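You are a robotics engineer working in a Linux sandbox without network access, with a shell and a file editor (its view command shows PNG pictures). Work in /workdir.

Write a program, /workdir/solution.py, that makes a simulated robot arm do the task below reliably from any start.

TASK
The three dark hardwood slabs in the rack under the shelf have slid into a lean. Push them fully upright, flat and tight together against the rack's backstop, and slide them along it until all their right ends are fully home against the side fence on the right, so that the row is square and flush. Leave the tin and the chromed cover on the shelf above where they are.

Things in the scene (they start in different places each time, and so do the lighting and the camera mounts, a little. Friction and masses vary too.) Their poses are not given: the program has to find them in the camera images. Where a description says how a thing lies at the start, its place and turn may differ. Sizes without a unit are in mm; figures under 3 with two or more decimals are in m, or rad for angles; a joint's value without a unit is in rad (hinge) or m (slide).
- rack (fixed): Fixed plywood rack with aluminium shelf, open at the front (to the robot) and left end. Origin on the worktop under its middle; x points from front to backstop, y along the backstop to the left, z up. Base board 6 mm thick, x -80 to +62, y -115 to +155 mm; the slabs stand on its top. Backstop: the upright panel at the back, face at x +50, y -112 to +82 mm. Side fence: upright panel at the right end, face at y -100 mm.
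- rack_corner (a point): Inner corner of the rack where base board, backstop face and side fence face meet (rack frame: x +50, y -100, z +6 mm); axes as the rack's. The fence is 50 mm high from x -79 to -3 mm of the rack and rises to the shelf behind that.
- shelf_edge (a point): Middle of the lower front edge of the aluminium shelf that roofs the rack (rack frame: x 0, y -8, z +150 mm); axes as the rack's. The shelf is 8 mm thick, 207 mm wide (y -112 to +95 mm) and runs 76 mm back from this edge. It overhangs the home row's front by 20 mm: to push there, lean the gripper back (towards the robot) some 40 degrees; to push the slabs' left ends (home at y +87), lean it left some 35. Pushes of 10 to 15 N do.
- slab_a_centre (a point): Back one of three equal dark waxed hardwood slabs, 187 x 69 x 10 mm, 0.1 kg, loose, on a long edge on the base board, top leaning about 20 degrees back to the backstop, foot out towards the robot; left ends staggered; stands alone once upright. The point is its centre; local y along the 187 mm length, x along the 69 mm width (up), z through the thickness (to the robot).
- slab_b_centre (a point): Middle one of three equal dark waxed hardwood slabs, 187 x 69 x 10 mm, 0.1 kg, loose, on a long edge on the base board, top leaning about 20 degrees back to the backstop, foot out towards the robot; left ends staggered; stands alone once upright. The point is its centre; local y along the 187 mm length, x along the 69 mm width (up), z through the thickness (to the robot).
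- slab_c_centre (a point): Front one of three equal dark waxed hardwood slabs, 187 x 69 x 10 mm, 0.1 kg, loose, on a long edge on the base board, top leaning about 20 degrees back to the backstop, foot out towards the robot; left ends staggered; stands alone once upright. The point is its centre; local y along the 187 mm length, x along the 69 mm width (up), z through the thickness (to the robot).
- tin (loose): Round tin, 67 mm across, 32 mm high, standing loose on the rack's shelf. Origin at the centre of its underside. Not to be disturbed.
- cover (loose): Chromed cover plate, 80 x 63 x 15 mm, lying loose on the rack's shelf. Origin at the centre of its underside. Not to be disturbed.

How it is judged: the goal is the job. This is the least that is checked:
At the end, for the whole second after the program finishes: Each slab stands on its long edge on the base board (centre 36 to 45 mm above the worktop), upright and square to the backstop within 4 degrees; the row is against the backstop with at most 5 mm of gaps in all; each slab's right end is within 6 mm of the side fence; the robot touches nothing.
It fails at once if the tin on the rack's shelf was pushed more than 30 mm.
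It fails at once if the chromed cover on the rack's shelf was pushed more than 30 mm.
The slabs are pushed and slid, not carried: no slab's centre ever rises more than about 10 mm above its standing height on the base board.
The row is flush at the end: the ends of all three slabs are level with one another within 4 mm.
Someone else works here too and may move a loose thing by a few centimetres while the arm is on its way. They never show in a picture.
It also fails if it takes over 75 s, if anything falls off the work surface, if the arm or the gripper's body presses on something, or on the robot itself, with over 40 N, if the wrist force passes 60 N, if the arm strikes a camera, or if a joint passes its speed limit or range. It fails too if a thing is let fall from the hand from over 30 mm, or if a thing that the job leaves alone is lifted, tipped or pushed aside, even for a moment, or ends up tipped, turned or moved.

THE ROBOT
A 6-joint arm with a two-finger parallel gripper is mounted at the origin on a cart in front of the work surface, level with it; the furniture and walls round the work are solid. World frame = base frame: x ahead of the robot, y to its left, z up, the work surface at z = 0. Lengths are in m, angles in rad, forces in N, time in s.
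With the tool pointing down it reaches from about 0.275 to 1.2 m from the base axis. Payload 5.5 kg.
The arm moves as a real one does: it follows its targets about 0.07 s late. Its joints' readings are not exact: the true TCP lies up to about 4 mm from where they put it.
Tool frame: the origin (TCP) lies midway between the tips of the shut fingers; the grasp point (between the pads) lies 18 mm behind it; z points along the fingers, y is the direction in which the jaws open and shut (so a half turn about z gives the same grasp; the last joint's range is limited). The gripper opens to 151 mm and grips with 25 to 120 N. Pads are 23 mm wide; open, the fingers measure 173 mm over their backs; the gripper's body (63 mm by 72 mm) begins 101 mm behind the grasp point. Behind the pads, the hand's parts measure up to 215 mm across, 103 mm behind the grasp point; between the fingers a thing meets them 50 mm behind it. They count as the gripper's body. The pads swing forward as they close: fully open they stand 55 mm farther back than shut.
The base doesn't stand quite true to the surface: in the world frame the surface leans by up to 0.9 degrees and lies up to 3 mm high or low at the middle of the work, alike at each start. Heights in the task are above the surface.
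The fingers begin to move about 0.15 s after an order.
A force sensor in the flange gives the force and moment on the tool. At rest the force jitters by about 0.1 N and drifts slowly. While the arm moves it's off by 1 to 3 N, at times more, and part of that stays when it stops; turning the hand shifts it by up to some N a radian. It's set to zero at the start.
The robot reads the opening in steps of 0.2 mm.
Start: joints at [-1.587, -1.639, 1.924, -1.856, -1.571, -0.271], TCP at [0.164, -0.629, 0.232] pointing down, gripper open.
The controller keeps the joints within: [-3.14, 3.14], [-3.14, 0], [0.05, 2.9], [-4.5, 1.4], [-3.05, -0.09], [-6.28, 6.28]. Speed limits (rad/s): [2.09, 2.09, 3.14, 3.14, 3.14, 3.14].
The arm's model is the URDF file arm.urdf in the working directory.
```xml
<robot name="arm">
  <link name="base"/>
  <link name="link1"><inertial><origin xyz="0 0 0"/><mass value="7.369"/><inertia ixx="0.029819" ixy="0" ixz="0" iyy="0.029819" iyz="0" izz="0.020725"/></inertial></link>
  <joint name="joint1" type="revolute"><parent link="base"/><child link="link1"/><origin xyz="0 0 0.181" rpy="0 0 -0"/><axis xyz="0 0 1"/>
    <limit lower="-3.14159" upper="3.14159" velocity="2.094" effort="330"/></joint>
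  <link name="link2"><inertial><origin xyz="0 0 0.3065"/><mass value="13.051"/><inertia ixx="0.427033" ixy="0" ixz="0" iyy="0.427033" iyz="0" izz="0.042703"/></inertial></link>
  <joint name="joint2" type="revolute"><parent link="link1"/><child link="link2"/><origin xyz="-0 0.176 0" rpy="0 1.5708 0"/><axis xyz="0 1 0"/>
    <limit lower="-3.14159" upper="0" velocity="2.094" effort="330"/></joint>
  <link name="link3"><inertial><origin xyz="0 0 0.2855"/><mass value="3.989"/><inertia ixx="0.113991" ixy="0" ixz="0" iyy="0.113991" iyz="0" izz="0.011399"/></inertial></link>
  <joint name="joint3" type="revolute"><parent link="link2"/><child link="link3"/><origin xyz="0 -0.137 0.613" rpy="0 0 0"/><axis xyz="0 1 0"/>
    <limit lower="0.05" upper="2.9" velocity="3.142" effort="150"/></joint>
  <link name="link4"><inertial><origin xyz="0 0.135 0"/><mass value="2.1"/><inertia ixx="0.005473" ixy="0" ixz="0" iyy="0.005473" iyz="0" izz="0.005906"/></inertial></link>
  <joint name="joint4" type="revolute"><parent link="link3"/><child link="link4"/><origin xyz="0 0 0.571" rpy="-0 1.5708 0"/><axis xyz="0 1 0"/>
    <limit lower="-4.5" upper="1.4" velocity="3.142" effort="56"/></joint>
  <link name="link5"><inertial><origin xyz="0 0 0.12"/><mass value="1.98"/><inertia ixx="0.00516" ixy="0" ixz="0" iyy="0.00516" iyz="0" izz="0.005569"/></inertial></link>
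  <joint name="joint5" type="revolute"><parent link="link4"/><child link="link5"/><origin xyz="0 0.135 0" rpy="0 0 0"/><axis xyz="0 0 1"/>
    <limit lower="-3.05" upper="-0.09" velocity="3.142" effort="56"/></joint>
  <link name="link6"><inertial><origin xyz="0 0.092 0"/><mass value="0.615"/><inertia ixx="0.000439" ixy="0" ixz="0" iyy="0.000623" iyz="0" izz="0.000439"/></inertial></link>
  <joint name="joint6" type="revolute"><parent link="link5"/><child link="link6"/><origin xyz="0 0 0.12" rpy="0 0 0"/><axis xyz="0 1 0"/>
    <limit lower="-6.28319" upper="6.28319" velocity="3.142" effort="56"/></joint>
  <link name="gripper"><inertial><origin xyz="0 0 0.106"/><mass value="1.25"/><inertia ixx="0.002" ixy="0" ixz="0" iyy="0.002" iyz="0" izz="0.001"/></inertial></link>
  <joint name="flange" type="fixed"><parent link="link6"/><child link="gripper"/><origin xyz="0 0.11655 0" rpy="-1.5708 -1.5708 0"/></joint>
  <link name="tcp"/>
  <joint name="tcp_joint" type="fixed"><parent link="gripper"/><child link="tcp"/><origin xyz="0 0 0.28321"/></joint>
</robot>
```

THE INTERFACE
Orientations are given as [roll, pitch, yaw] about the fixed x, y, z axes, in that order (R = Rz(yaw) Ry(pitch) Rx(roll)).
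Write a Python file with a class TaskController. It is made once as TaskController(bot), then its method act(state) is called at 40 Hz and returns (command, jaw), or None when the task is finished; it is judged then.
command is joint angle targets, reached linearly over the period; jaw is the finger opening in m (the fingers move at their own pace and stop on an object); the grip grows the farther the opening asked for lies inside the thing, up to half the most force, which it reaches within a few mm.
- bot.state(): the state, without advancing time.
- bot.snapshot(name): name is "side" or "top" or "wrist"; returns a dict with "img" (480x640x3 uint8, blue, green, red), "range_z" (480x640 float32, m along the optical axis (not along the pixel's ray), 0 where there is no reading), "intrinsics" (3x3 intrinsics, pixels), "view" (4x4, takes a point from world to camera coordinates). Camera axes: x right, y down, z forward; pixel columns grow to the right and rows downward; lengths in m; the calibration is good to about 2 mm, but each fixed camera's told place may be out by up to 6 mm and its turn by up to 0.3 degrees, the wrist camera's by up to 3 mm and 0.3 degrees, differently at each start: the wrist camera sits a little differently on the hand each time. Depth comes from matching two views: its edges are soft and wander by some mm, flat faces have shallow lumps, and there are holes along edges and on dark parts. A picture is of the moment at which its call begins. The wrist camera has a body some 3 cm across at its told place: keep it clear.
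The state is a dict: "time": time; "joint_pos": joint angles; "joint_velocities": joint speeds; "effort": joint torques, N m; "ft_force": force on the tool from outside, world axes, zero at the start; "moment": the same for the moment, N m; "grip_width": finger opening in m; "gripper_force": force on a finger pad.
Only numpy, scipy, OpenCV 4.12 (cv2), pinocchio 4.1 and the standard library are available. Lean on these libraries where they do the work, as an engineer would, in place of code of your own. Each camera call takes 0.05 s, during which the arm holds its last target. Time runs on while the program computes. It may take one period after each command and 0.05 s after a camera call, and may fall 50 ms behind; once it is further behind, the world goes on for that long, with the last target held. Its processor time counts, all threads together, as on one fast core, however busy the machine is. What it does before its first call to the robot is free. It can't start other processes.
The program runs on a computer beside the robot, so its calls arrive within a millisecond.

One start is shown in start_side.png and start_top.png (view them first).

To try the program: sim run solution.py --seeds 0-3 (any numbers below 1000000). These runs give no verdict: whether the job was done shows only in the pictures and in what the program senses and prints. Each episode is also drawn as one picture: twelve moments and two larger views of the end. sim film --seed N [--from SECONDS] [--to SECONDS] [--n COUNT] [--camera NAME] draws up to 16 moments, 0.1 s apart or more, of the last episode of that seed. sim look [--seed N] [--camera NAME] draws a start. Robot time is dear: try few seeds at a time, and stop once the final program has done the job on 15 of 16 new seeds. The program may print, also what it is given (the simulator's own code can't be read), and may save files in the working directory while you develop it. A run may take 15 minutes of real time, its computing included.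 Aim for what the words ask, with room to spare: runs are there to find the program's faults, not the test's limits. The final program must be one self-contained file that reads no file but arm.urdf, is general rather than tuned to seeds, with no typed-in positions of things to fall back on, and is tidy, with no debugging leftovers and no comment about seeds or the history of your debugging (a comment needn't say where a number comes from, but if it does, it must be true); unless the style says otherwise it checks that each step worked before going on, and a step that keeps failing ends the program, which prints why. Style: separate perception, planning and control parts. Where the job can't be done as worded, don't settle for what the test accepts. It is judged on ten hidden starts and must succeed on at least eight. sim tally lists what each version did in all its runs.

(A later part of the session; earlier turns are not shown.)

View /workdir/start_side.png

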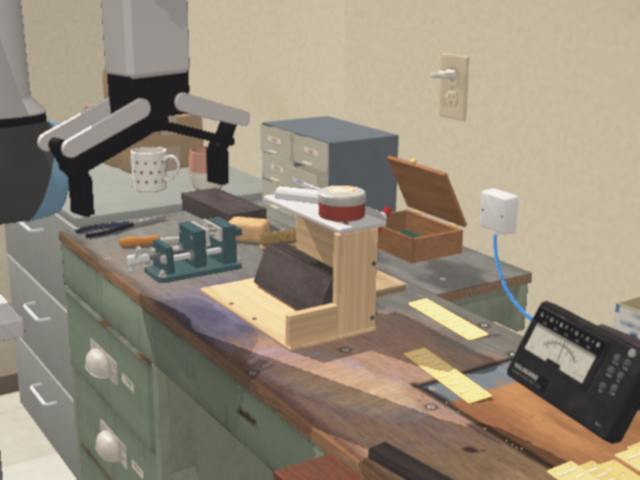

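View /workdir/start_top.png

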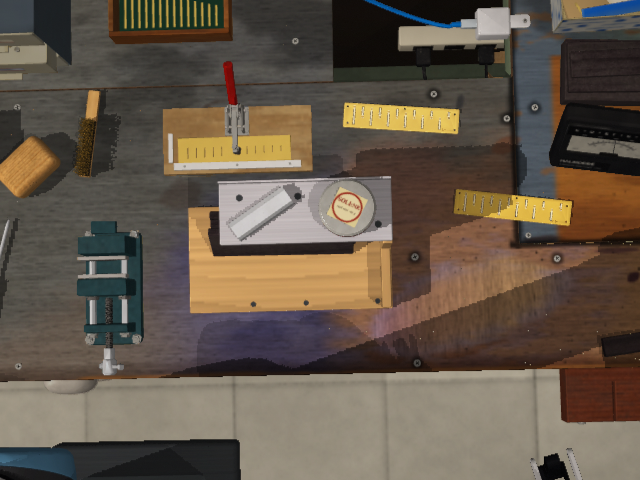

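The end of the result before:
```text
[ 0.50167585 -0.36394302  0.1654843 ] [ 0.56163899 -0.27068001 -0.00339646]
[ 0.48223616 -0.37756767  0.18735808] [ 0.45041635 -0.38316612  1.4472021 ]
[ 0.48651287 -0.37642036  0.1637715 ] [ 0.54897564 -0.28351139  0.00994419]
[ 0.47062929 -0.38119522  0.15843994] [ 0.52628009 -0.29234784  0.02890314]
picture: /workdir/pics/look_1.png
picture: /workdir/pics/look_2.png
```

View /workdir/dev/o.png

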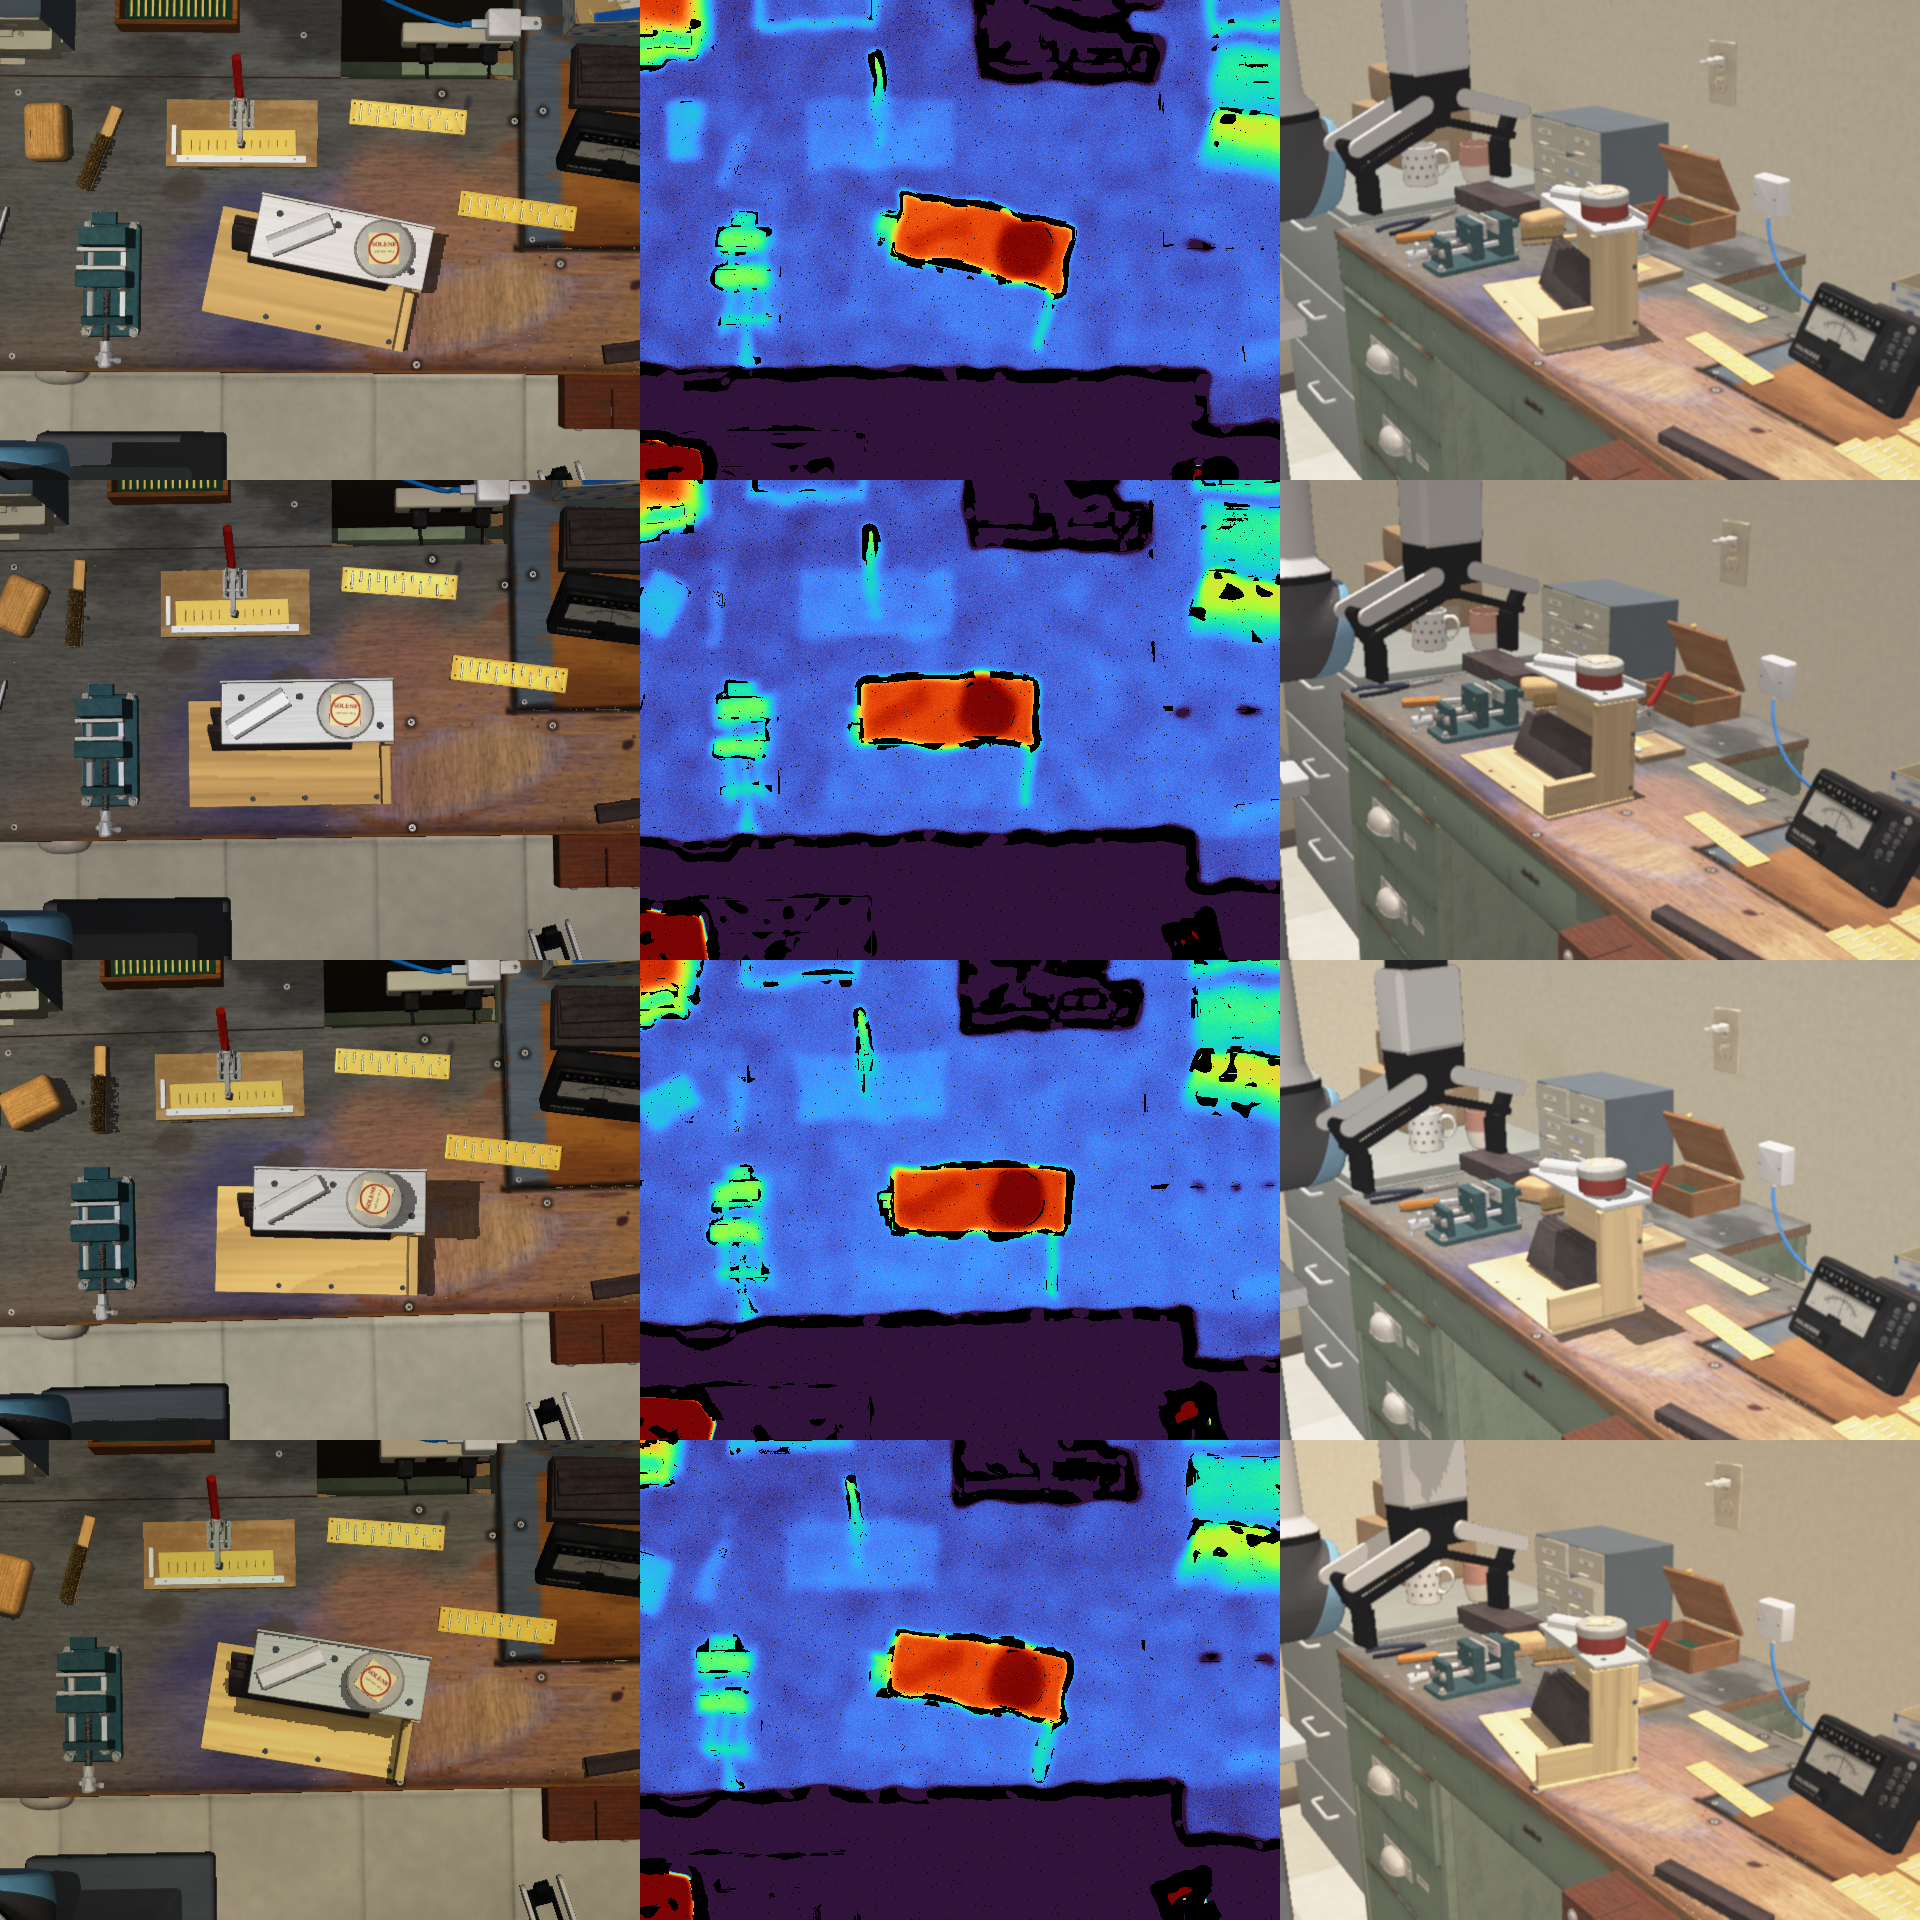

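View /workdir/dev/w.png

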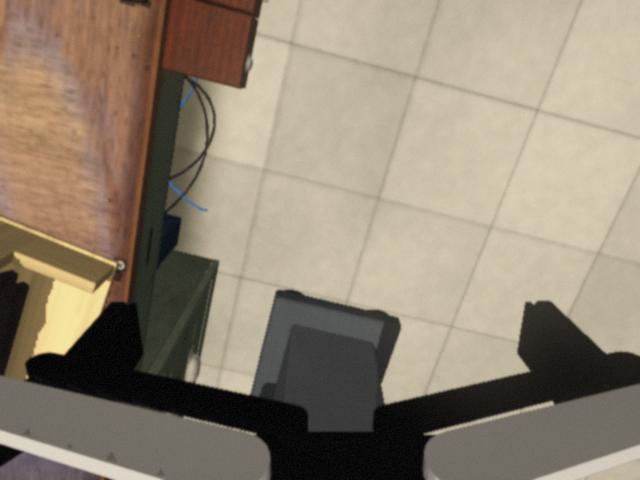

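```bash
cd /workdir; cat > dev/base.py <<'E'
import numpy as np, cv2, pinocchio as pin, pickle, os
from scipy.spatial.transform import Rotation, Slerp
DT=0.025
class Arm:
    def __init__(s):
        s.m=pin.buildModelFromUrdf('arm.urdf'); s.d=s.m.createData(); s.f=s.m.getFrameId('tcp')
    def fk(s,q):
        pin.framesForwardKinematics(s.m,s.d,np.asarray(q,float)); return s.d.oMf[s.f].homogeneous.copy()
    def ik(s,T,q):
        q=np.array(q,float); G=pin.SE3(T)
        for _ in range(100):
            pin.framesForwardKinematics(s.m,s.d,q)
            e=pin.log6(s.d.oMf[s.f].actInv(G)).vector
            if np.linalg.norm(e)<1e-6: return q
            J=pin.computeFrameJacobian(s.m,s.d,q,s.f)
            dq=np.linalg.solve(J.T@J+1e-6*np.eye(6),J.T@e); q+=dq*min(1,.3/np.abs(dq).max())
        raise RuntimeError('ik')
def cloud(s):
    K=s['intrinsics'];z=s['range_z'];v,u=np.mgrid[:480,:640]
    P=np.stack([(u-K[0,2])/K[0,0]*z,(v-K[1,2])/K[1,1]*z,z],-1)
    T=np.linalg.inv(s['view']);return P@T[:3,:3].T+T[:3,3]
def coarse(s):
    P=cloud(s); m=((P[...,2]>.135)&(P[...,2]<.21)&(s['range_z']>0)).astype('u1')
    m=cv2.morphologyEx(m,cv2.MORPH_CLOSE,np.ones((3,3)))
    n,l,st,_=cv2.connectedComponentsWithStats(m); best=None
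    for i in range(1,n):
        if st[i,4]<1500: continue
        p=P[(l==i)&(s['range_z']>0)]
        c,(w,h),a=cv2.minAreaRect(p[:,:2].astype('f4')); a=np.radians(a)
        if w>h: w,h=h,w;a+=np.pi/2
        e=abs(w-.076)+abs(h-.207)
        if best is None or e<best[0]: best=(e,np.array(c),a,w,h)
    e,c,a,w,h=best
    if np.dot([np.cos(a),np.sin(a)],c)<0:a+=np.pi
    T=np.eye(4);T[:3,:3]=Rotation.from_euler('z',a).as_matrix();T[:2,3]=c-T[:2,:2]@[.038,-.0085]
    return T,(w,h)
def tool(tip,az,lean,flip=False):
    "az: direction of pointing; lean from vertical"
    az,lean=np.radians([az,lean]); h=np.array([np.cos(az),np.sin(az),0])
    z=h*np.sin(lean)+np.array([0,0,-np.cos(lean)]); x=h*np.cos(lean)+np.array([0,0,np.sin(lean)])
    if flip:x=-x
    T=np.eye(4);T[:3,:3]=np.c_[x,np.cross(z,x),z];T[:3,3]=tip;return T
E
cat > dev/t.py <<'E'
import sys;sys.path.insert(0,'dev')
from base import *
np.set_printoptions(precision=4,suppress=True)
A=Arm()
for i in range(4):
    d=pickle.load(open(f'dev/g{i}.pkl','rb'));R,wh=coarse(d['top']);print(R[:2,3],np.degrees(np.arctan2(R[1,0],R[0,0])),wh)
q=d['st']['joint_pos'];print(A.fk(q));print(np.linalg.inv(A.fk(q))@np.linalg.inv(d['wrist']['view']))
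for flip in (0,1):
  qq=q
  for a in [([-.1,0,.2],0,40),([.02,0,.03],0,40),([-.08,.15,.1],-45,40),([.035,.15,.035],-90,35),([.035,.087,.035],-90,35)]:
    qq=A.ik(R@tool(*a,flip),qq);print(flip,a,qq)
E
python3 dev/t.py
```

```text
[ 0.4678 -0.3747] -13.485610961914066 (0.0799870565533638, 0.20679913461208344)
[ 0.4589 -0.354 ] -0.0028991699218729942 (0.08472602069377899, 0.20836840569972992)
[ 0.4494 -0.3907] -1.346519470214866 (0.07699111104011536, 0.20912480354309082)
[ 0.4423 -0.3877] -10.211372375488315 (0.07893558591604233, 0.20646962523460388)
[[ 0.252  -0.9677 -0.      0.1638]
 [-0.9677 -0.252   0.     -0.629 ]
 [-0.      0.     -1.      0.232 ]
 [ 0.      0.      0.      1.    ]]
[[-0.0009 -0.9396 -0.3422  0.0941]
 [ 1.     -0.0004 -0.0016 -0.0068]
 [ 0.0013 -0.3422  0.9396 -0.224 ]
 [ 0.      0.      0.      1.    ]]
0 ([-0.1, 0, 0.2], 0, 40) [-1.8398 -2.2471  2.5016 -1.7494 -0.8761 -1.6891]
0 ([0.02, 0, 0.03], 0, 40) [-1.4719 -1.6668  2.671  -2.8007 -0.9043 -1.2153]
0 ([-0.08, 0.15, 0.1], -45, 40) [-0.8548 -2.2643  2.8656 -2.8673 -1.6406  0.0835]
0 ([0.035, 0.15, 0.035], -90, 35) [-0.3633 -1.5059  2.4011 -2.5942 -2.1698  1.3461]
0 ([0.035, 0.087, 0.035], -90, 35) [-0.4825 -1.4939  2.4141 -2.6978 -2.1499  1.2048]
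1 ([-0.1, 0, 0.2], 0, 40) [-1.8398 -2.2471  2.5016 -1.7494 -0.8761  1.4525]
1 ([0.02, 0, 0.03], 0, 40) [-1.4719 -1.6668  2.671  -2.8007 -0.9043  1.9263]
1 ([-0.08, 0.15, 0.1], -45, 40) [-0.8548 -2.2643  2.8656 -2.8673 -1.6407  3.2251]
1 ([0.035, 0.15, 0.035], -90, 35) [-0.3633 -1.5059  2.4011 -2.5941 -2.1698  4.4877]
1 ([0.035, 0.087, 0.035], -90, 35) [-0.4825 -1.4939  2.4141 -2.6978 -2.1499  4.3464]
```

```bash
cd /workdir; cat dev/base.py > dev/look.py; cat >> dev/look.py <<'E'
class TaskController:
    def __init__(s,bot):
        s.bot=bot;s.A=Arm();s.g=s.run();s.jaw=.151
    def act(s,st):
        s.st=st
        return next(s.g,None)
    def go(s,T):
        q1=s.A.ik(T,s.q);q0=s.q;n=int(max(.8,np.abs(q1-q0).max()/.9)/DT)
        for i in range(1,n+1):
            u=i/n;s.q=q0+(q1-q0)*(10*u**3-15*u**4+6*u**5);yield s.q,s.jaw
        yield from s.wait(.4)
    def wait(s,t):
        for i in range(int(t/DT)): yield s.q,s.jaw
    def run(s):
        s.q=s.st['joint_pos'].copy();top=s.bot.snapshot('top');R,_=coarse(top);out=dict(R=R,top=top,v=[])
        s.q=s.q
        T=s.A.fk(s.q);T[2,3]=.3;yield from s.go(T)
        s.q0=s.q.copy()
        for a,j in [(([-.09,0,.16],0,20),.151),(([-.09,.09,.14],-35,25),.151),(([-.09,.09,.14],-35,25),0),(([-.0,.19,.14],-80,25),0),(([-.0,.19,.14],-80,25),.151)]:
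            s.jaw=j;T=R@tool(*a,True)
            if not out['v']: 
                q=s.q.copy();q[5]=1.5;q=s.A.ik(T,q);print(q)
                q0=s.q;n=100
                for i in range(1,n+1):
                    u=i/n;s.q=q0+(q-q0)*(10*u**3-15*u**4+6*u**5);yield s.q,s.jaw
            yield from s.go(T);yield from s.wait(1.)
            out['v'].append(dict(w=s.bot.snapshot('wrist'),side=s.bot.snapshot('side'),st=s.st));print(s.st['time'],s.q.round(2),s.st['ft_force'].round(2),s.st['grip_width'])
        pickle.dump(out,open('dev/l_%d_%d.pkl'%tuple(np.abs(R[:2,3])*1000),'wb'))
E
sim run dev/look.py --seeds 0-1; cat > dev/t.py <<'E'
import sys,glob;sys.path.insert(0,'dev')
from base import *
for k,f in enumerate(sorted(glob.glob('dev/l_*.pkl'))):
    d=pickle.load(open(f,'rb'));rows=[]
    for v in d['v']:
        z=v['w']['range_z'];h=cv2.applyColorMap(np.clip((z-.15)/.4*255,0,255).astype('u1'),cv2.COLORMAP_TURBO);h[z==0]=0
        rows.append(np.hstack([v['w']['img'],h,v['side']['img']]))
    cv2.imwrite(f'dev/o{k}.png',np.vstack(rows[:4]));print(f)
E
python3 dev/t.py
```

View /workdir/dev/o0.png

```text
seed 0: ran (17.5 s)
  peaks (forces smoothed over 0.04 s; joint_speed as a share of its limit): {'wrist_N': 1.52, 'joint_speed': 0.55}
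  printed:
    [-1.3643466  -2.05428431  2.42389468 -2.09258535 -1.25541575  2.02995968]
    5.95 [-1.36 -2.05  2.42 -2.09 -1.26  2.03] [  5.43 -15.88   2.83] 0.15073199999999998
    8.475 [-1.03 -2.22  2.61 -2.39 -1.49  2.97] [  0.79 -18.69   3.86] 0.15073199999999998
    10.775 [-1.03 -2.22  2.61 -2.39 -1.49  2.97] [  0.87 -18.54   3.65] 0.0
    13.8 [-0.38 -1.76  2.31 -2.27 -1.98  4.35] [ -7.03 -17.91   3.71] 0.0
    16.1 [-0.38 -1.76  2.31 -2.27 -1.98  4.35] [ -6.51 -17.84   3.98] 0.15073199999999998
seed 1: ran (17.52 s)
  peaks (forces smoothed over 0.04 s; joint_speed as a share of its limit): {'wrist_N': 1.69, 'joint_speed': 0.54}
  printed:
    [-1.43527104 -2.05545941  2.41766891 -2.0548081  -1.24284949  1.93394441]
    5.95 [-1.44 -2.06  2.42 -2.05 -1.24  1.93] [-11.97   4.76  -2.93] 0.15073199999999998
    8.425 [-1.16 -2.28  2.62 -2.33 -1.43  2.83] [-11.08   8.36  -3.04] 0.15073199999999998
    10.725 [-1.16 -2.28  2.62 -2.33 -1.43  2.83] [-10.99   8.57  -3.12] -0.0
    13.825 [-0.43 -1.82  2.36 -2.29 -1.97  4.28] [-6.69 13.16 -2.75] 0.0
    16.125 [-0.43 -1.82  2.36 -2.29 -1.97  4.28] [-6.77 13.06 -2.6 ] 0.15073199999999998
seed 0 drawn, picture: /workdir/pics/film_6_0.png
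seed 1 drawn, picture: /workdir/pics/film_6_1.png
2 run
dev/l_443_387.pkl
dev/l_466_373.pkl
```

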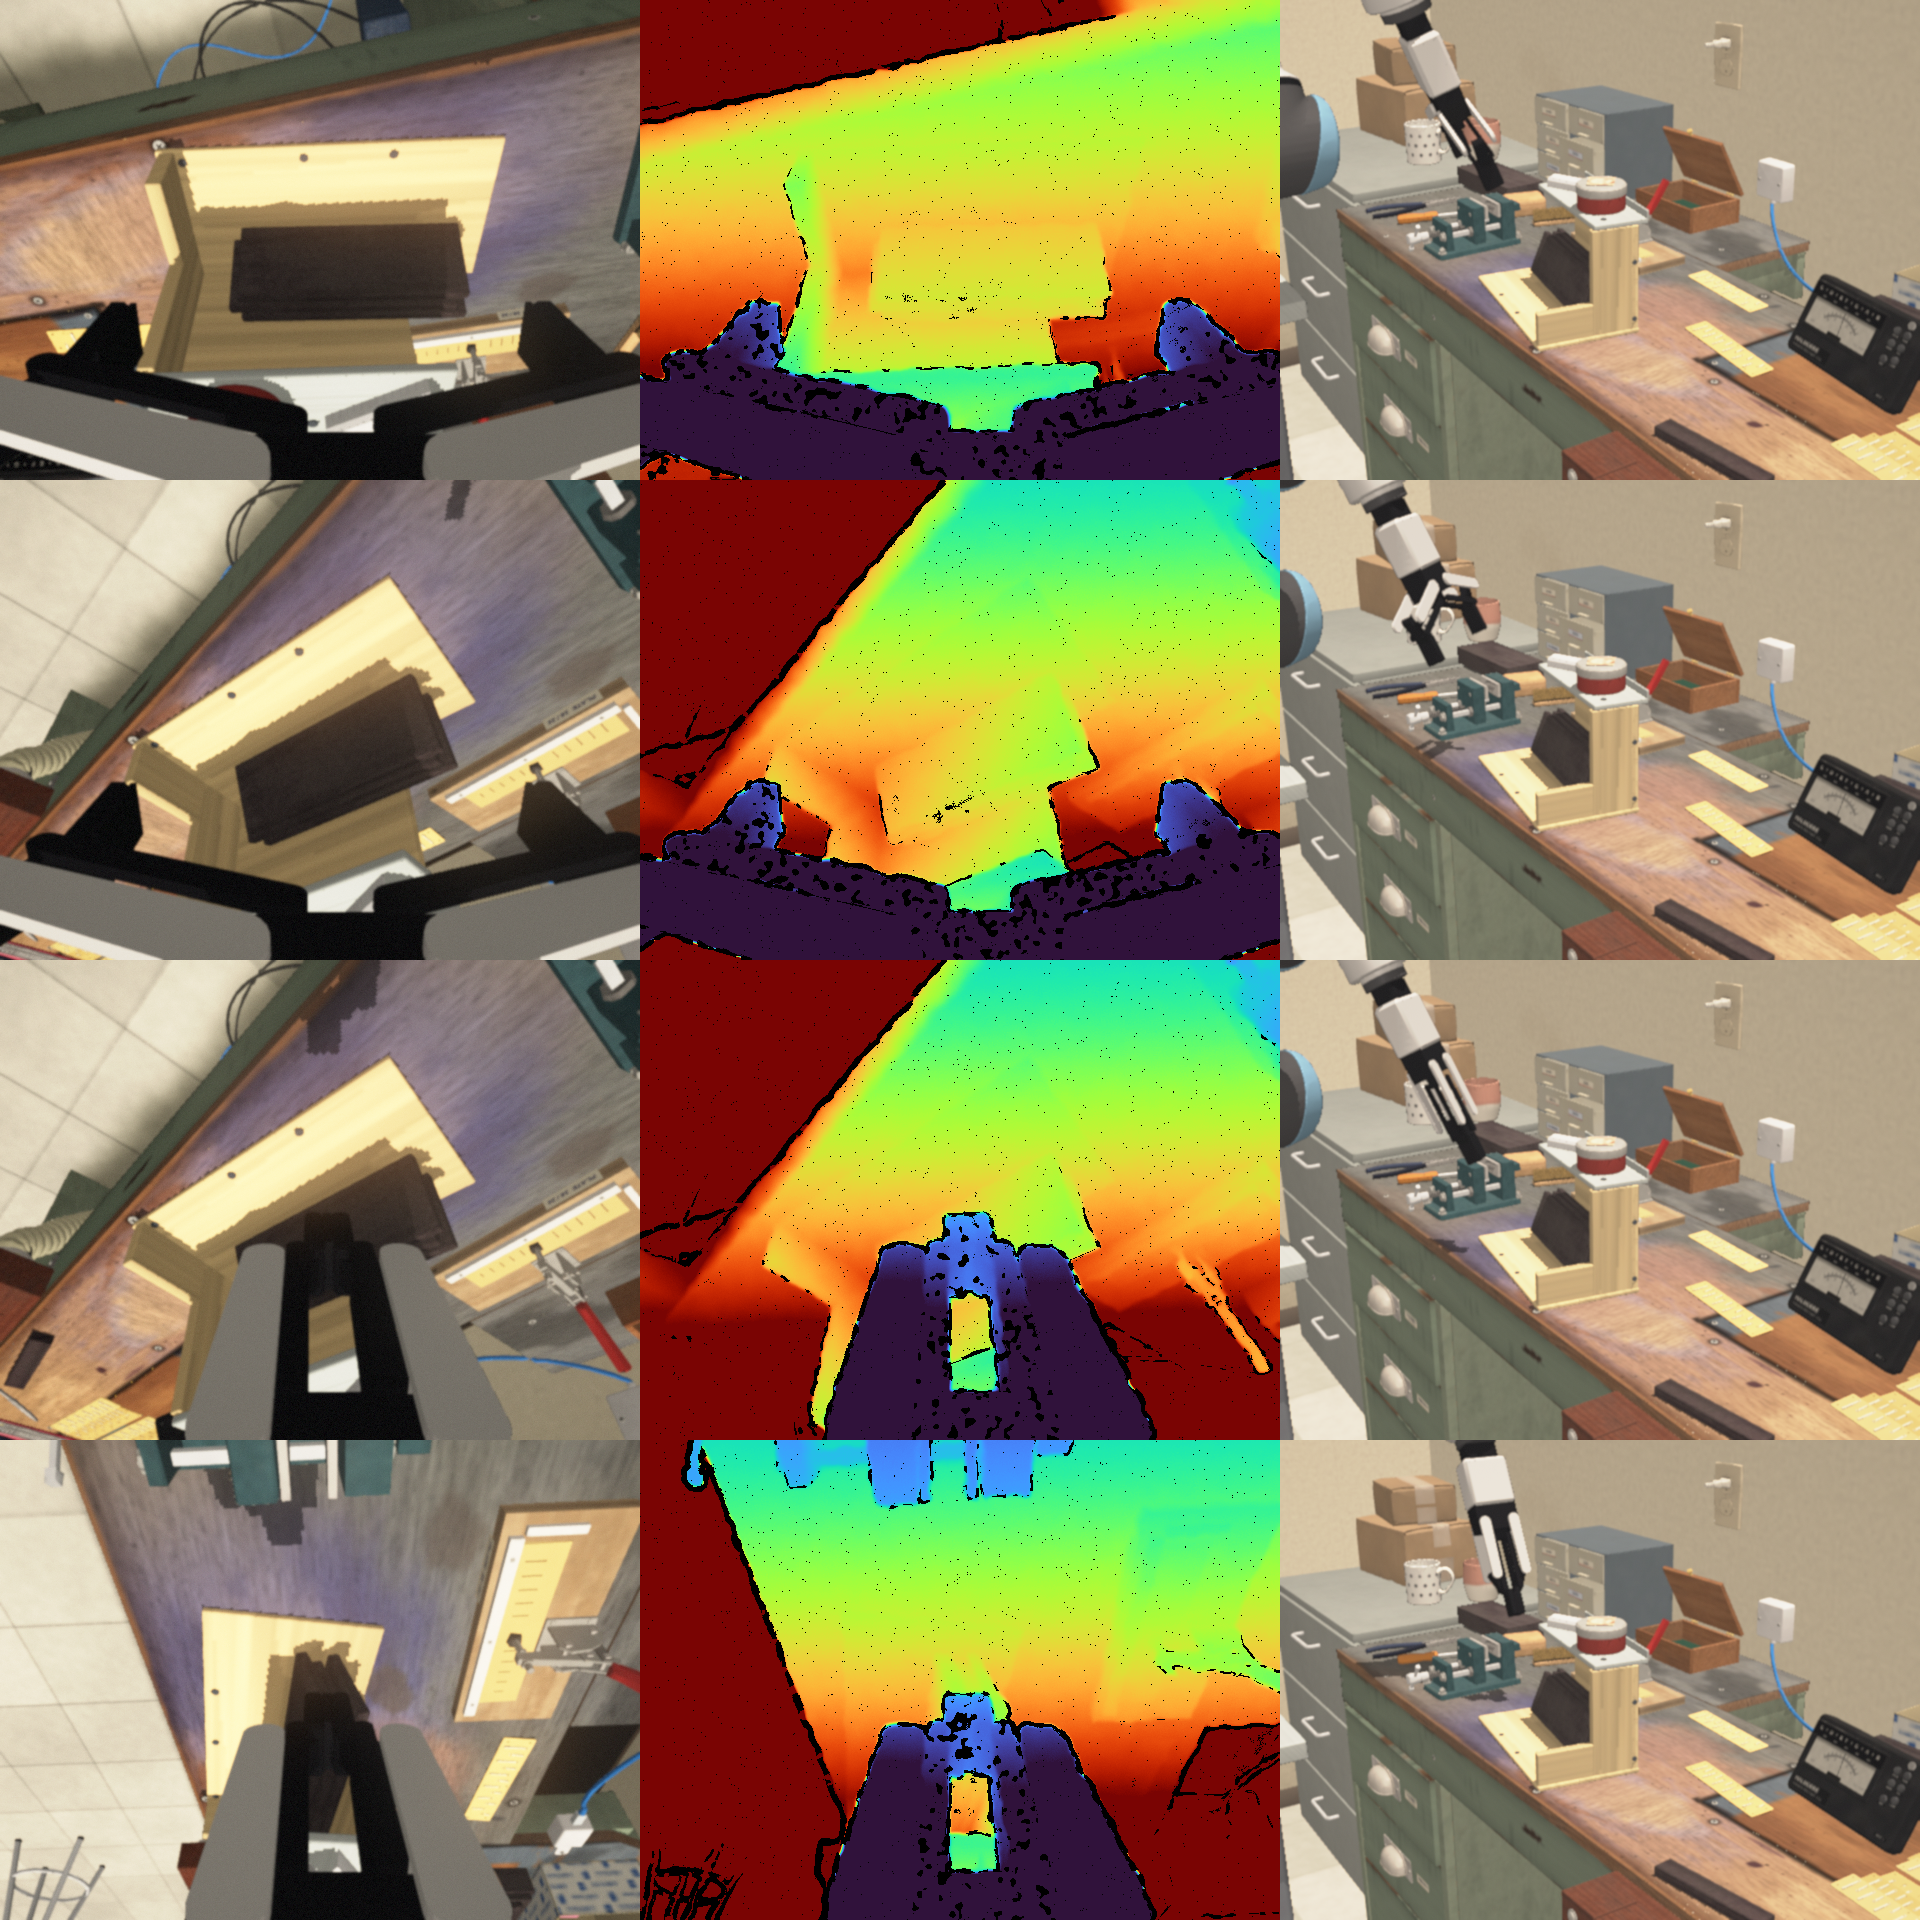

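```bash
cd /workdir; cat > dev/t.py <<'E'
import sys,glob,time;sys.path.insert(0,'dev')
from base import *
from scipy.optimize import least_squares
np.set_printoptions(precision=2,suppress=True)
A=Arm()
def tr(T,P): return P@T[:3,:3].T+T[:3,3]
def plot(P,c,ax,lim,s=2000):
    im=np.full((int((lim[3]-lim[2])*s),int((lim[1]-lim[0])*s),3),255,'u1')
    for g in np.arange(-.3,.31,.01):
        col=(200,200,255) if round(g*100)%5==0 else (240,240,240)
        x=int(round((g-lim[0])*s));y=int(round((lim[3]-g)*s))
        if round(g*100)==0: col=(0,0,255)
        cv2.line(im,(x,0),(x,9999),col);cv2.line(im,(0,y),(9999,y),col)
    u=((P[:,ax[0]]-lim[0])*s).astype(int);v=((lim[3]-P[:,ax[1]])*s).astype(int);k=(u>=0)&(u<im.shape[1])&(v>=0)&(v<im.shape[0])
    im[v[k],u[k]]=c[k];return im
FACES=[(2,.006,(-.072,-.02),(-.09,.145),None),(0,.05,None,(-.09,.072),(.085,.14)),(1,-.1,(-.07,.04),None,(.014,.042)),(1,-.1,(.005,.042),None,(.04,.14))]
def refine(s,R):
    P=cloud(s);z=s['range_z'];N=np.cross(cv2.Sobel(cv2.blur(P,(5,5)),-1,0,1),cv2.Sobel(cv2.blur(P,(5,5)),-1,1,0));N/=np.linalg.norm(N,axis=-1,keepdims=True)+1e-12
    P=cloud(s);k=z>.25;P=P[k][::2]
    for tol in (.015,.008,.004,.003):
        Q=tr(np.linalg.inv(R),P);J=[];r=[];n=[]
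        for ax,val,*lim in FACES:
            m=np.abs(Q[:,ax]-val)<tol
            for a,l in enumerate(lim):
                if l: m&=(Q[:,a]>l[0])&(Q[:,a]<l[1])
            q=Q[m];e=np.eye(3)[ax];J.append(np.c_[np.tile(e,(len(q),1)),np.cross(q,e)]);r.append(q[:,ax]-val);n.append((len(q),round(r[-1].mean()*1e3,1),round(r[-1].std()*1e3,1)))
        x=np.linalg.lstsq(np.vstack(J),np.concatenate(r),rcond=None)[0]
        R=R@pin.exp6(x).homogeneous
    return R,n
if __name__=='__main__':
  for k,f in enumerate(sorted(glob.glob('dev/l_*.pkl'))):
    d=pickle.load(open(f,'rb'));rows=[]
    for i in (0,1,4):
        v=d['v'][i];R,n=refine(v['w'],d['R']);D=np.linalg.inv(d['R'])@R
        print(i,D[:3,3]*1e3,Rotation.from_matrix(D[:3,:3]).as_euler('xyz',degrees=True),np.array(n).tolist())
        P=tr(np.linalg.inv(R),cloud(v['w']));m=(v['w']['range_z']>.2)&(np.abs(P[...,0])<.1)&(np.abs(P[...,1])<.18);P=P[m];c=v['w']['img'][m]
        o=np.argsort(P[:,2]);P=P[o];c=c[o];mm=P[:,1]>-.09
        rows.append(np.hstack([plot(P,c,(1,0),(-.13,.18,-.1,.1)),plot(P[mm],c[mm],(0,2),(-.1,.1,-.01,.19)),plot(P,c,(1,2),(-.13,.18,-.01,.19))]))
    v=d['v'][2];P=tr(np.linalg.inv(A.fk(v['st']['joint_pos'])),cloud(v['w']));m=(v['w']['range_z']>0)&(v['w']['range_z']<.26);P=P[m];c=v['w']['img'][m]
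    rows.append(np.hstack([plot(P,c,(2,1),(-.29,.02,-.1,.1)),plot(P,c,(1,0),(-.1,.1,-.1,.1)),plot(P,c,(2,0),(-.29,.02,-.1,.1))]))
    w=min(r.shape[1] for r in rows);cv2.imwrite(f'dev/o{k}.png',np.vstack([r[:,:w] for r in rows]))
E
python3 dev/t.py
```

View /workdir/dev/o0.png

```text
0 [ -0.14 -12.01   1.29] [-0.88  0.29  2.03] [[7898.0, 0.0, 0.8], [2839.0, 0.0, 0.9], [650.0, -0.2, 0.6], [863.0, 0.1, 0.7]]
1 [ -0.93 -10.94   1.53] [-1.06  1.03  1.99] [[7108.0, -0.0, 0.8], [2143.0, 0.0, 1.0], [1183.0, -0.0, 0.9], [572.0, 0.1, 0.9]]
4 [ -0.21 -10.4    1.44] [-0.8   1.29  2.42] [[4846.0, 0.0, 0.8], [406.0, 0.0, 0.8], [774.0, -0.0, 1.0], [49.0, -0.2, 1.1]]
0 [-6.31 -4.35  0.45] [-1.16  0.44  2.31] [[8142.0, 0.0, 0.9], [2760.0, 0.0, 0.9], [615.0, -0.1, 0.7], [793.0, 0.0, 0.7]]
1 [-5.14 -3.82  1.09] [-1.03  0.75  2.14] [[7402.0, 0.0, 0.8], [2332.0, 0.0, 0.9], [1087.0, -0.1, 1.0], [664.0, 0.2, 1.1]]
4 [-1.8  -4.65  1.46] [-0.78  0.55  2.31] [[4983.0, -0.0, 0.9], [358.0, 0.0, 0.8], [746.0, -0.1, 1.1], [17.0, 0.3, 1.0]]
```

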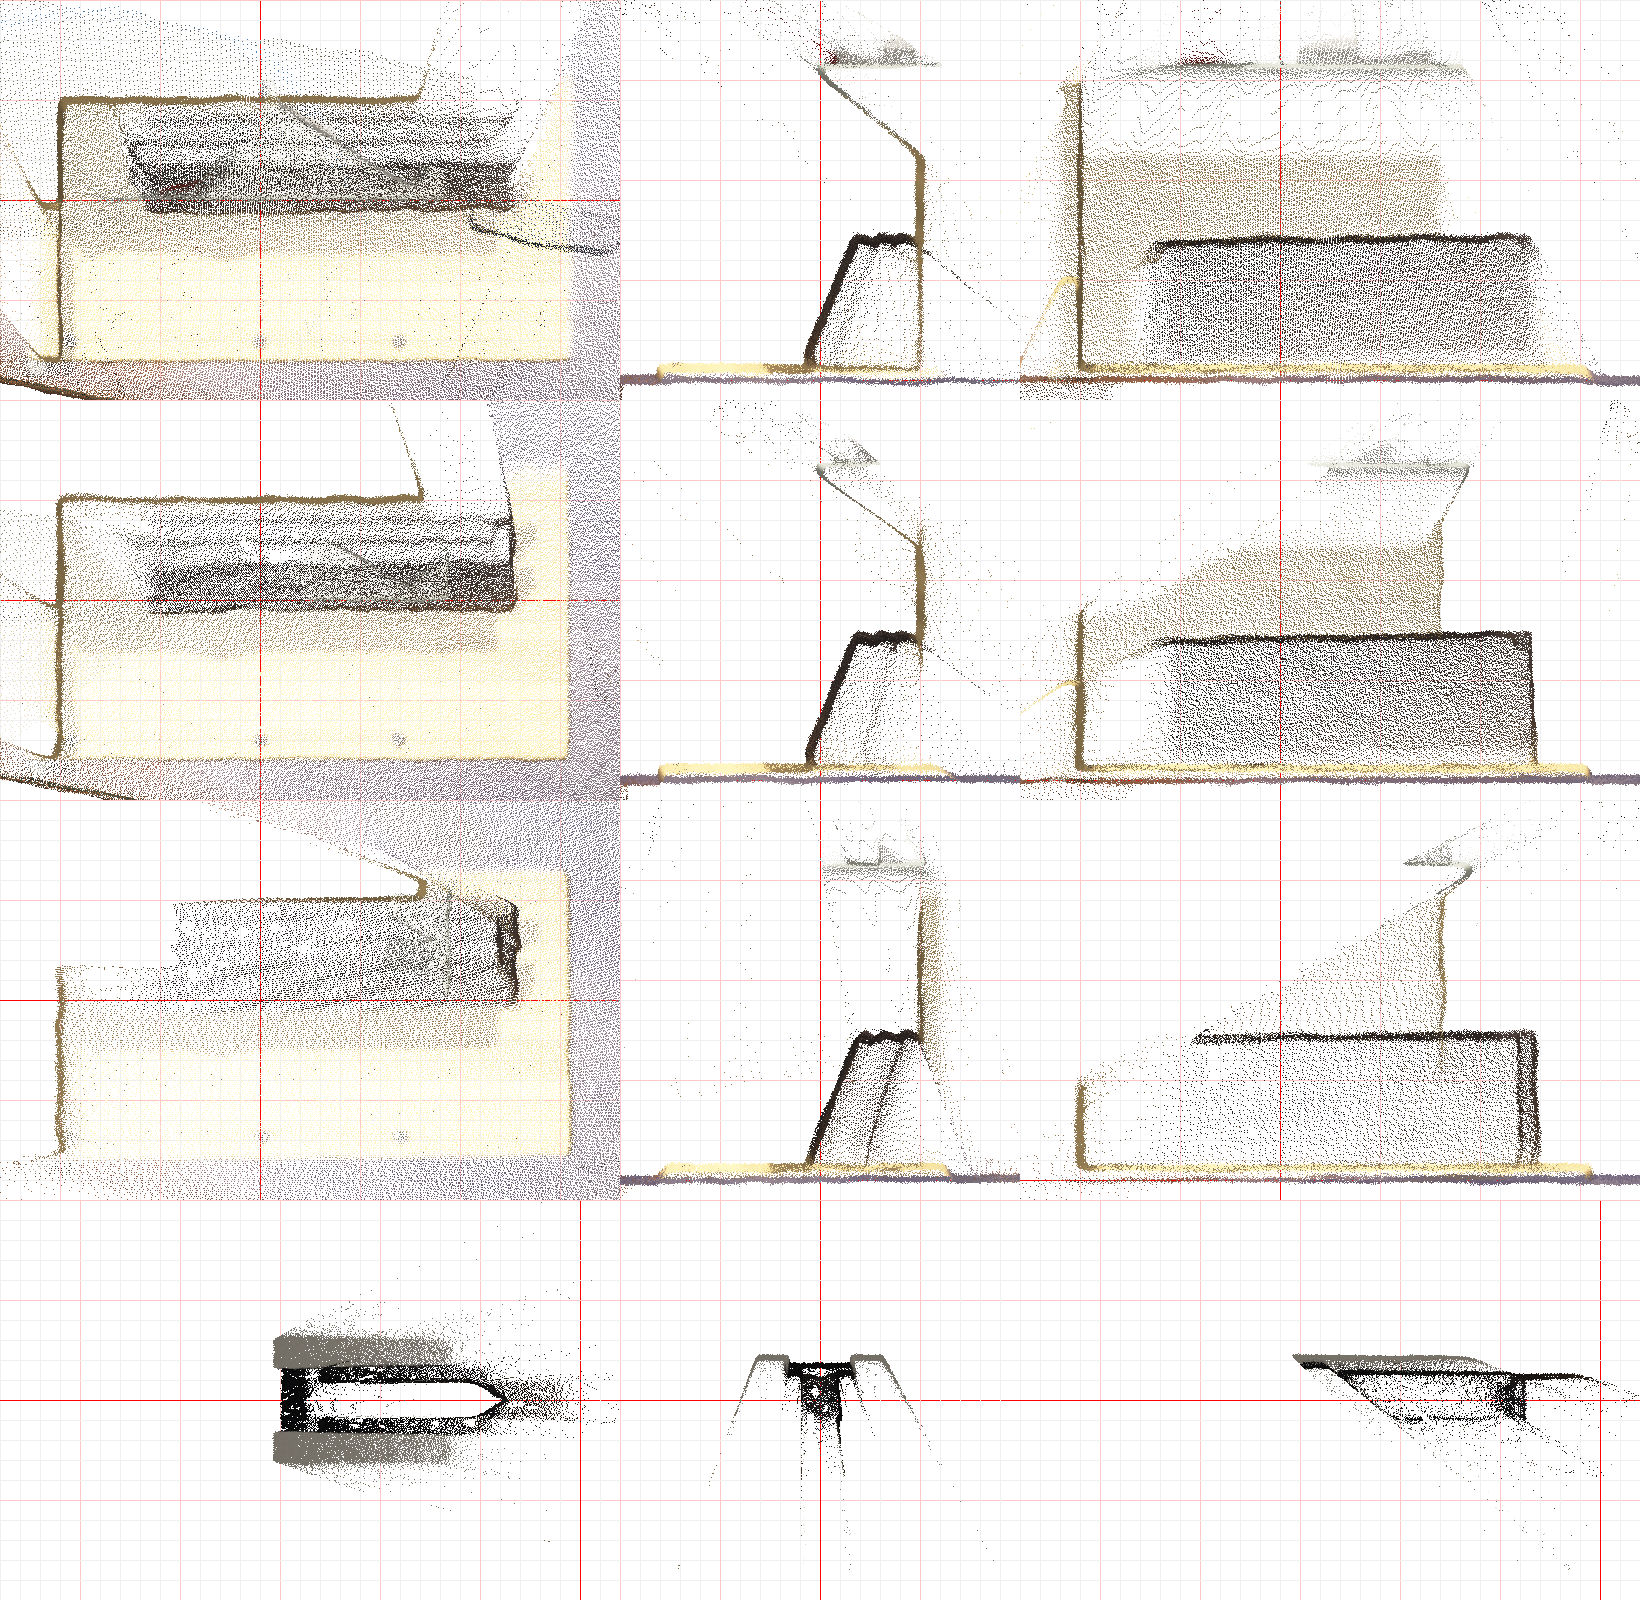

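```bash
cd /workdir; cat > dev/t2.py <<'E'
import sys,glob,time;sys.path.insert(0,'dev')
from t import *
ims=[]
for i in range(4):
    d=pickle.load(open(f'dev/g{i}.pkl','rb'));R,wh=coarse(d['top'])
    P=tr(np.linalg.inv(R),cloud(d['top']));m=(d['top']['range_z']>0)&(np.abs(P[...,0]-.035)<.045)&(P[...,2]>-.01)
    ims.append(plot(P[m],d['top']['img'][m],(1,2),(0,.45,-.01,.2),1500))
    p=P[m];p=p[(p[:,1]>.165)&(p[:,2]>.02)&(p[:,1]<.4)]
    print([np.percentile(p[:,1]-(p[:,2]-.026)*np.tan(l)-.022/np.cos(l),.5).round(3) for l in np.radians([25,30,35])])
cv2.imwrite('dev/o.png',np.vstack([np.hstack(ims[:2]),np.hstack(ims[2:])]))
q0=np.array([-1.03,-2.22,2.61,-2.39,-1.49,2.97])
for x,y,yaw in [(.43,-.35,15),(.43,-.35,-15),(.43,-.35,0),(.48,-.4,15),(.48,-.4,-15),(.42,-.33,-18)]:
    R=np.eye(4);R[:3,:3]=Rotation.from_euler('z',yaw,degrees=True).as_matrix();R[:2,3]=x,y
    print(x,y,yaw)
    for a in [([-.08,.1,.14],-45,25),([-.07,.11,.14],-50,20),([-.05,.03,.09],0,40),([-.05,.03,.03],0,40),([-.05,.03,.03],0,35),([.035,.16,.12],-90,30)]:
        try:print('  ',a,A.ik(R@tool(*a,True),q0))
        except Exception as e:print('  ',a,e)
for f in sorted(glob.glob('dev/l_*.pkl')):
  d=pickle.load(open(f,'rb'))
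  for i in (0,1,4):
    v=d['v'][i];P=tr(np.linalg.inv(A.fk(v['st']['joint_pos'])),cloud(v['w']));m=(v['w']['range_z']>0)&(P[...,2]>-.085)&(P[...,2]<-.06)&(np.abs(P[...,0])<.007)&(np.abs(np.abs(P[...,1])-.075)<.008);y=P[m][:,1]
    print(len(y),np.median(y[y>0])*1e3,np.median(y[y<0])*1e3)
E
python3 dev/t2.py
```

View /workdir/dev/o.png

```text
[np.float64(0.24), np.float64(0.238), np.float64(0.235)]
[np.float64(0.181), np.float64(0.174), np.float64(0.167)]
[np.float64(0.224), np.float64(0.216), np.float64(0.208)]
[np.float64(0.233), np.float64(0.226), np.float64(0.219)]
0.43 -0.35 15
   ([-0.08, 0.1, 0.14], -45, 25) [-1.54 -2.49  2.63 -1.95 -1.2   2.17]
   ([-0.07, 0.11, 0.14], -50, 20) [-1.34 -2.38  2.59 -2.04 -1.34  2.44]
   ([-0.05, 0.03, 0.09], 0, 40) [-1.69 -1.9   2.52 -1.88 -0.93  1.08]
   ([-0.05, 0.03, 0.03], 0, 40) [-1.69 -1.79  2.58 -2.06 -0.93  1.08]
   ([-0.05, 0.03, 0.03], 0, 35) [-1.63 -1.81  2.57 -2.11 -0.99  1.19]
   ([0.035, 0.16, 0.12], -90, 30) [-0.47 -2.01  2.59 -2.52 -1.95  3.91]
0.43 -0.35 -15
   ([-0.08, 0.1, 0.14], -45, 25) [-0.89 -2.26  2.62 -2.36 -1.64  3.28]
   ([-0.07, 0.11, 0.14], -50, 20) [-0.82 -2.16  2.54 -2.29 -1.68  3.44]
   ([-0.05, 0.03, 0.09], 0, 40) [-1.71 -2.31  2.76 -2.12 -0.88  1.73]
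   ([-0.05, 0.03, 0.03], 0, 40) [-1.71 -2.15  2.85 -2.38 -0.88  1.73]
   ([-0.05, 0.03, 0.03], 0, 35) [-1.6  -2.09  2.81 -2.45 -0.98  1.86]
   ([0.035, 0.16, 0.12], -90, 30) [-0.34 -1.66  2.28 -2.23 -2.09  4.62]
0.43 -0.35 0
   ([-0.08, 0.1, 0.14], -45, 25) [-1.23 -2.44  2.65 -2.18 -1.39  2.73]
   ([-0.07, 0.11, 0.14], -50, 20) [-1.07 -2.31  2.59 -2.2  -1.5   2.95]
   ([-0.05, 0.03, 0.09], 0, 40) [-1.74 -2.1   2.65 -1.98 -0.88  1.36]
   ([-0.05, 0.03, 0.03], 0, 40) [-1.74 -1.97  2.73 -2.19 -0.88  1.36]
   ([-0.05, 0.03, 0.03], 0, 35) [-1.64 -1.96  2.7  -2.26 -0.96  1.48]
   ([0.035, 0.16, 0.12], -90, 30) [-0.36 -1.82  2.44 -2.4  -2.06  4.3 ]
0.48 -0.4 15
   ([-0.08, 0.1, 0.14], -45, 25) [-1.36 -2.2   2.58 -2.25 -1.25  2.36]
   ([-0.07, 0.11, 0.14], -50, 20) [-1.22 -2.14  2.53 -2.25 -1.37  2.56]
   ([-0.05, 0.03, 0.09], 0, 40) [-1.57 -1.75  2.44 -2.05 -0.9   1.24]
   ([-0.05, 0.03, 0.03], 0, 40) [-1.57 -1.64  2.49 -2.22 -0.9   1.24]
   ([-0.05, 0.03, 0.03], 0, 35) [-1.51 -1.66  2.48 -2.25 -0.97  1.33]
   ([0.035, 0.16, 0.12], -90, 30) [-0.53 -1.87  2.52 -2.61 -1.93  3.85]
0.48 -0.4 -15
   ([-0.08, 0.1, 0.14], -45, 25) [-0.87 -2.05  2.55 -2.5  -1.65  3.31]
   ([-0.07, 0.11, 0.14], -50, 20) [-0.81 -1.98  2.47 -2.39 -1.68  3.44]
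   ([-0.05, 0.03, 0.09], 0, 40) [-1.51 -1.97  2.7  -2.55 -0.91  1.98]
   ([-0.05, 0.03, 0.03], 0, 40) [-1.51 -1.79  2.77 -2.81 -0.91  1.98]
   ([-0.05, 0.03, 0.03], 0, 35) [-1.43 -1.8   2.71 -2.75 -1.01  2.05]
   ([0.035, 0.16, 0.12], -90, 30) [-0.39 -1.56  2.2  -2.28 -2.09  4.56]
0.42 -0.33 -18
   ([-0.08, 0.1, 0.14], -45, 25) [-0.81 -2.28  2.62 -2.34 -1.69  3.41]
   ([-0.07, 0.11, 0.14], -50, 20) [-0.75 -2.17  2.55 -2.26 -1.71  3.55]
   ([-0.05, 0.03, 0.09], 0, 40) [-1.76 -2.49  2.79 -1.97 -0.88  1.73]
   ([-0.05, 0.03, 0.03], 0, 40) [-1.76 -2.36  2.89 -2.2  -0.88  1.73]
   ([-0.05, 0.03, 0.03], 0, 35) [-1.62 -2.24  2.85 -2.36 -0.98  1.89]
   ([0.035, 0.16, 0.12], -90, 30) [-0.31 -1.66  2.26 -2.18 -2.09  4.72]
1594 74.95289097288496 -75.52508223866123
1660 74.94630091836697 -75.50958739503882
1728 75.04763970756456 -75.3190362616285
1745 77.93624694339381 -72.68875140841786
1761 77.9791788583718 -72.70264291337276
1570 78.0209840034335 -72.62879413040113
```

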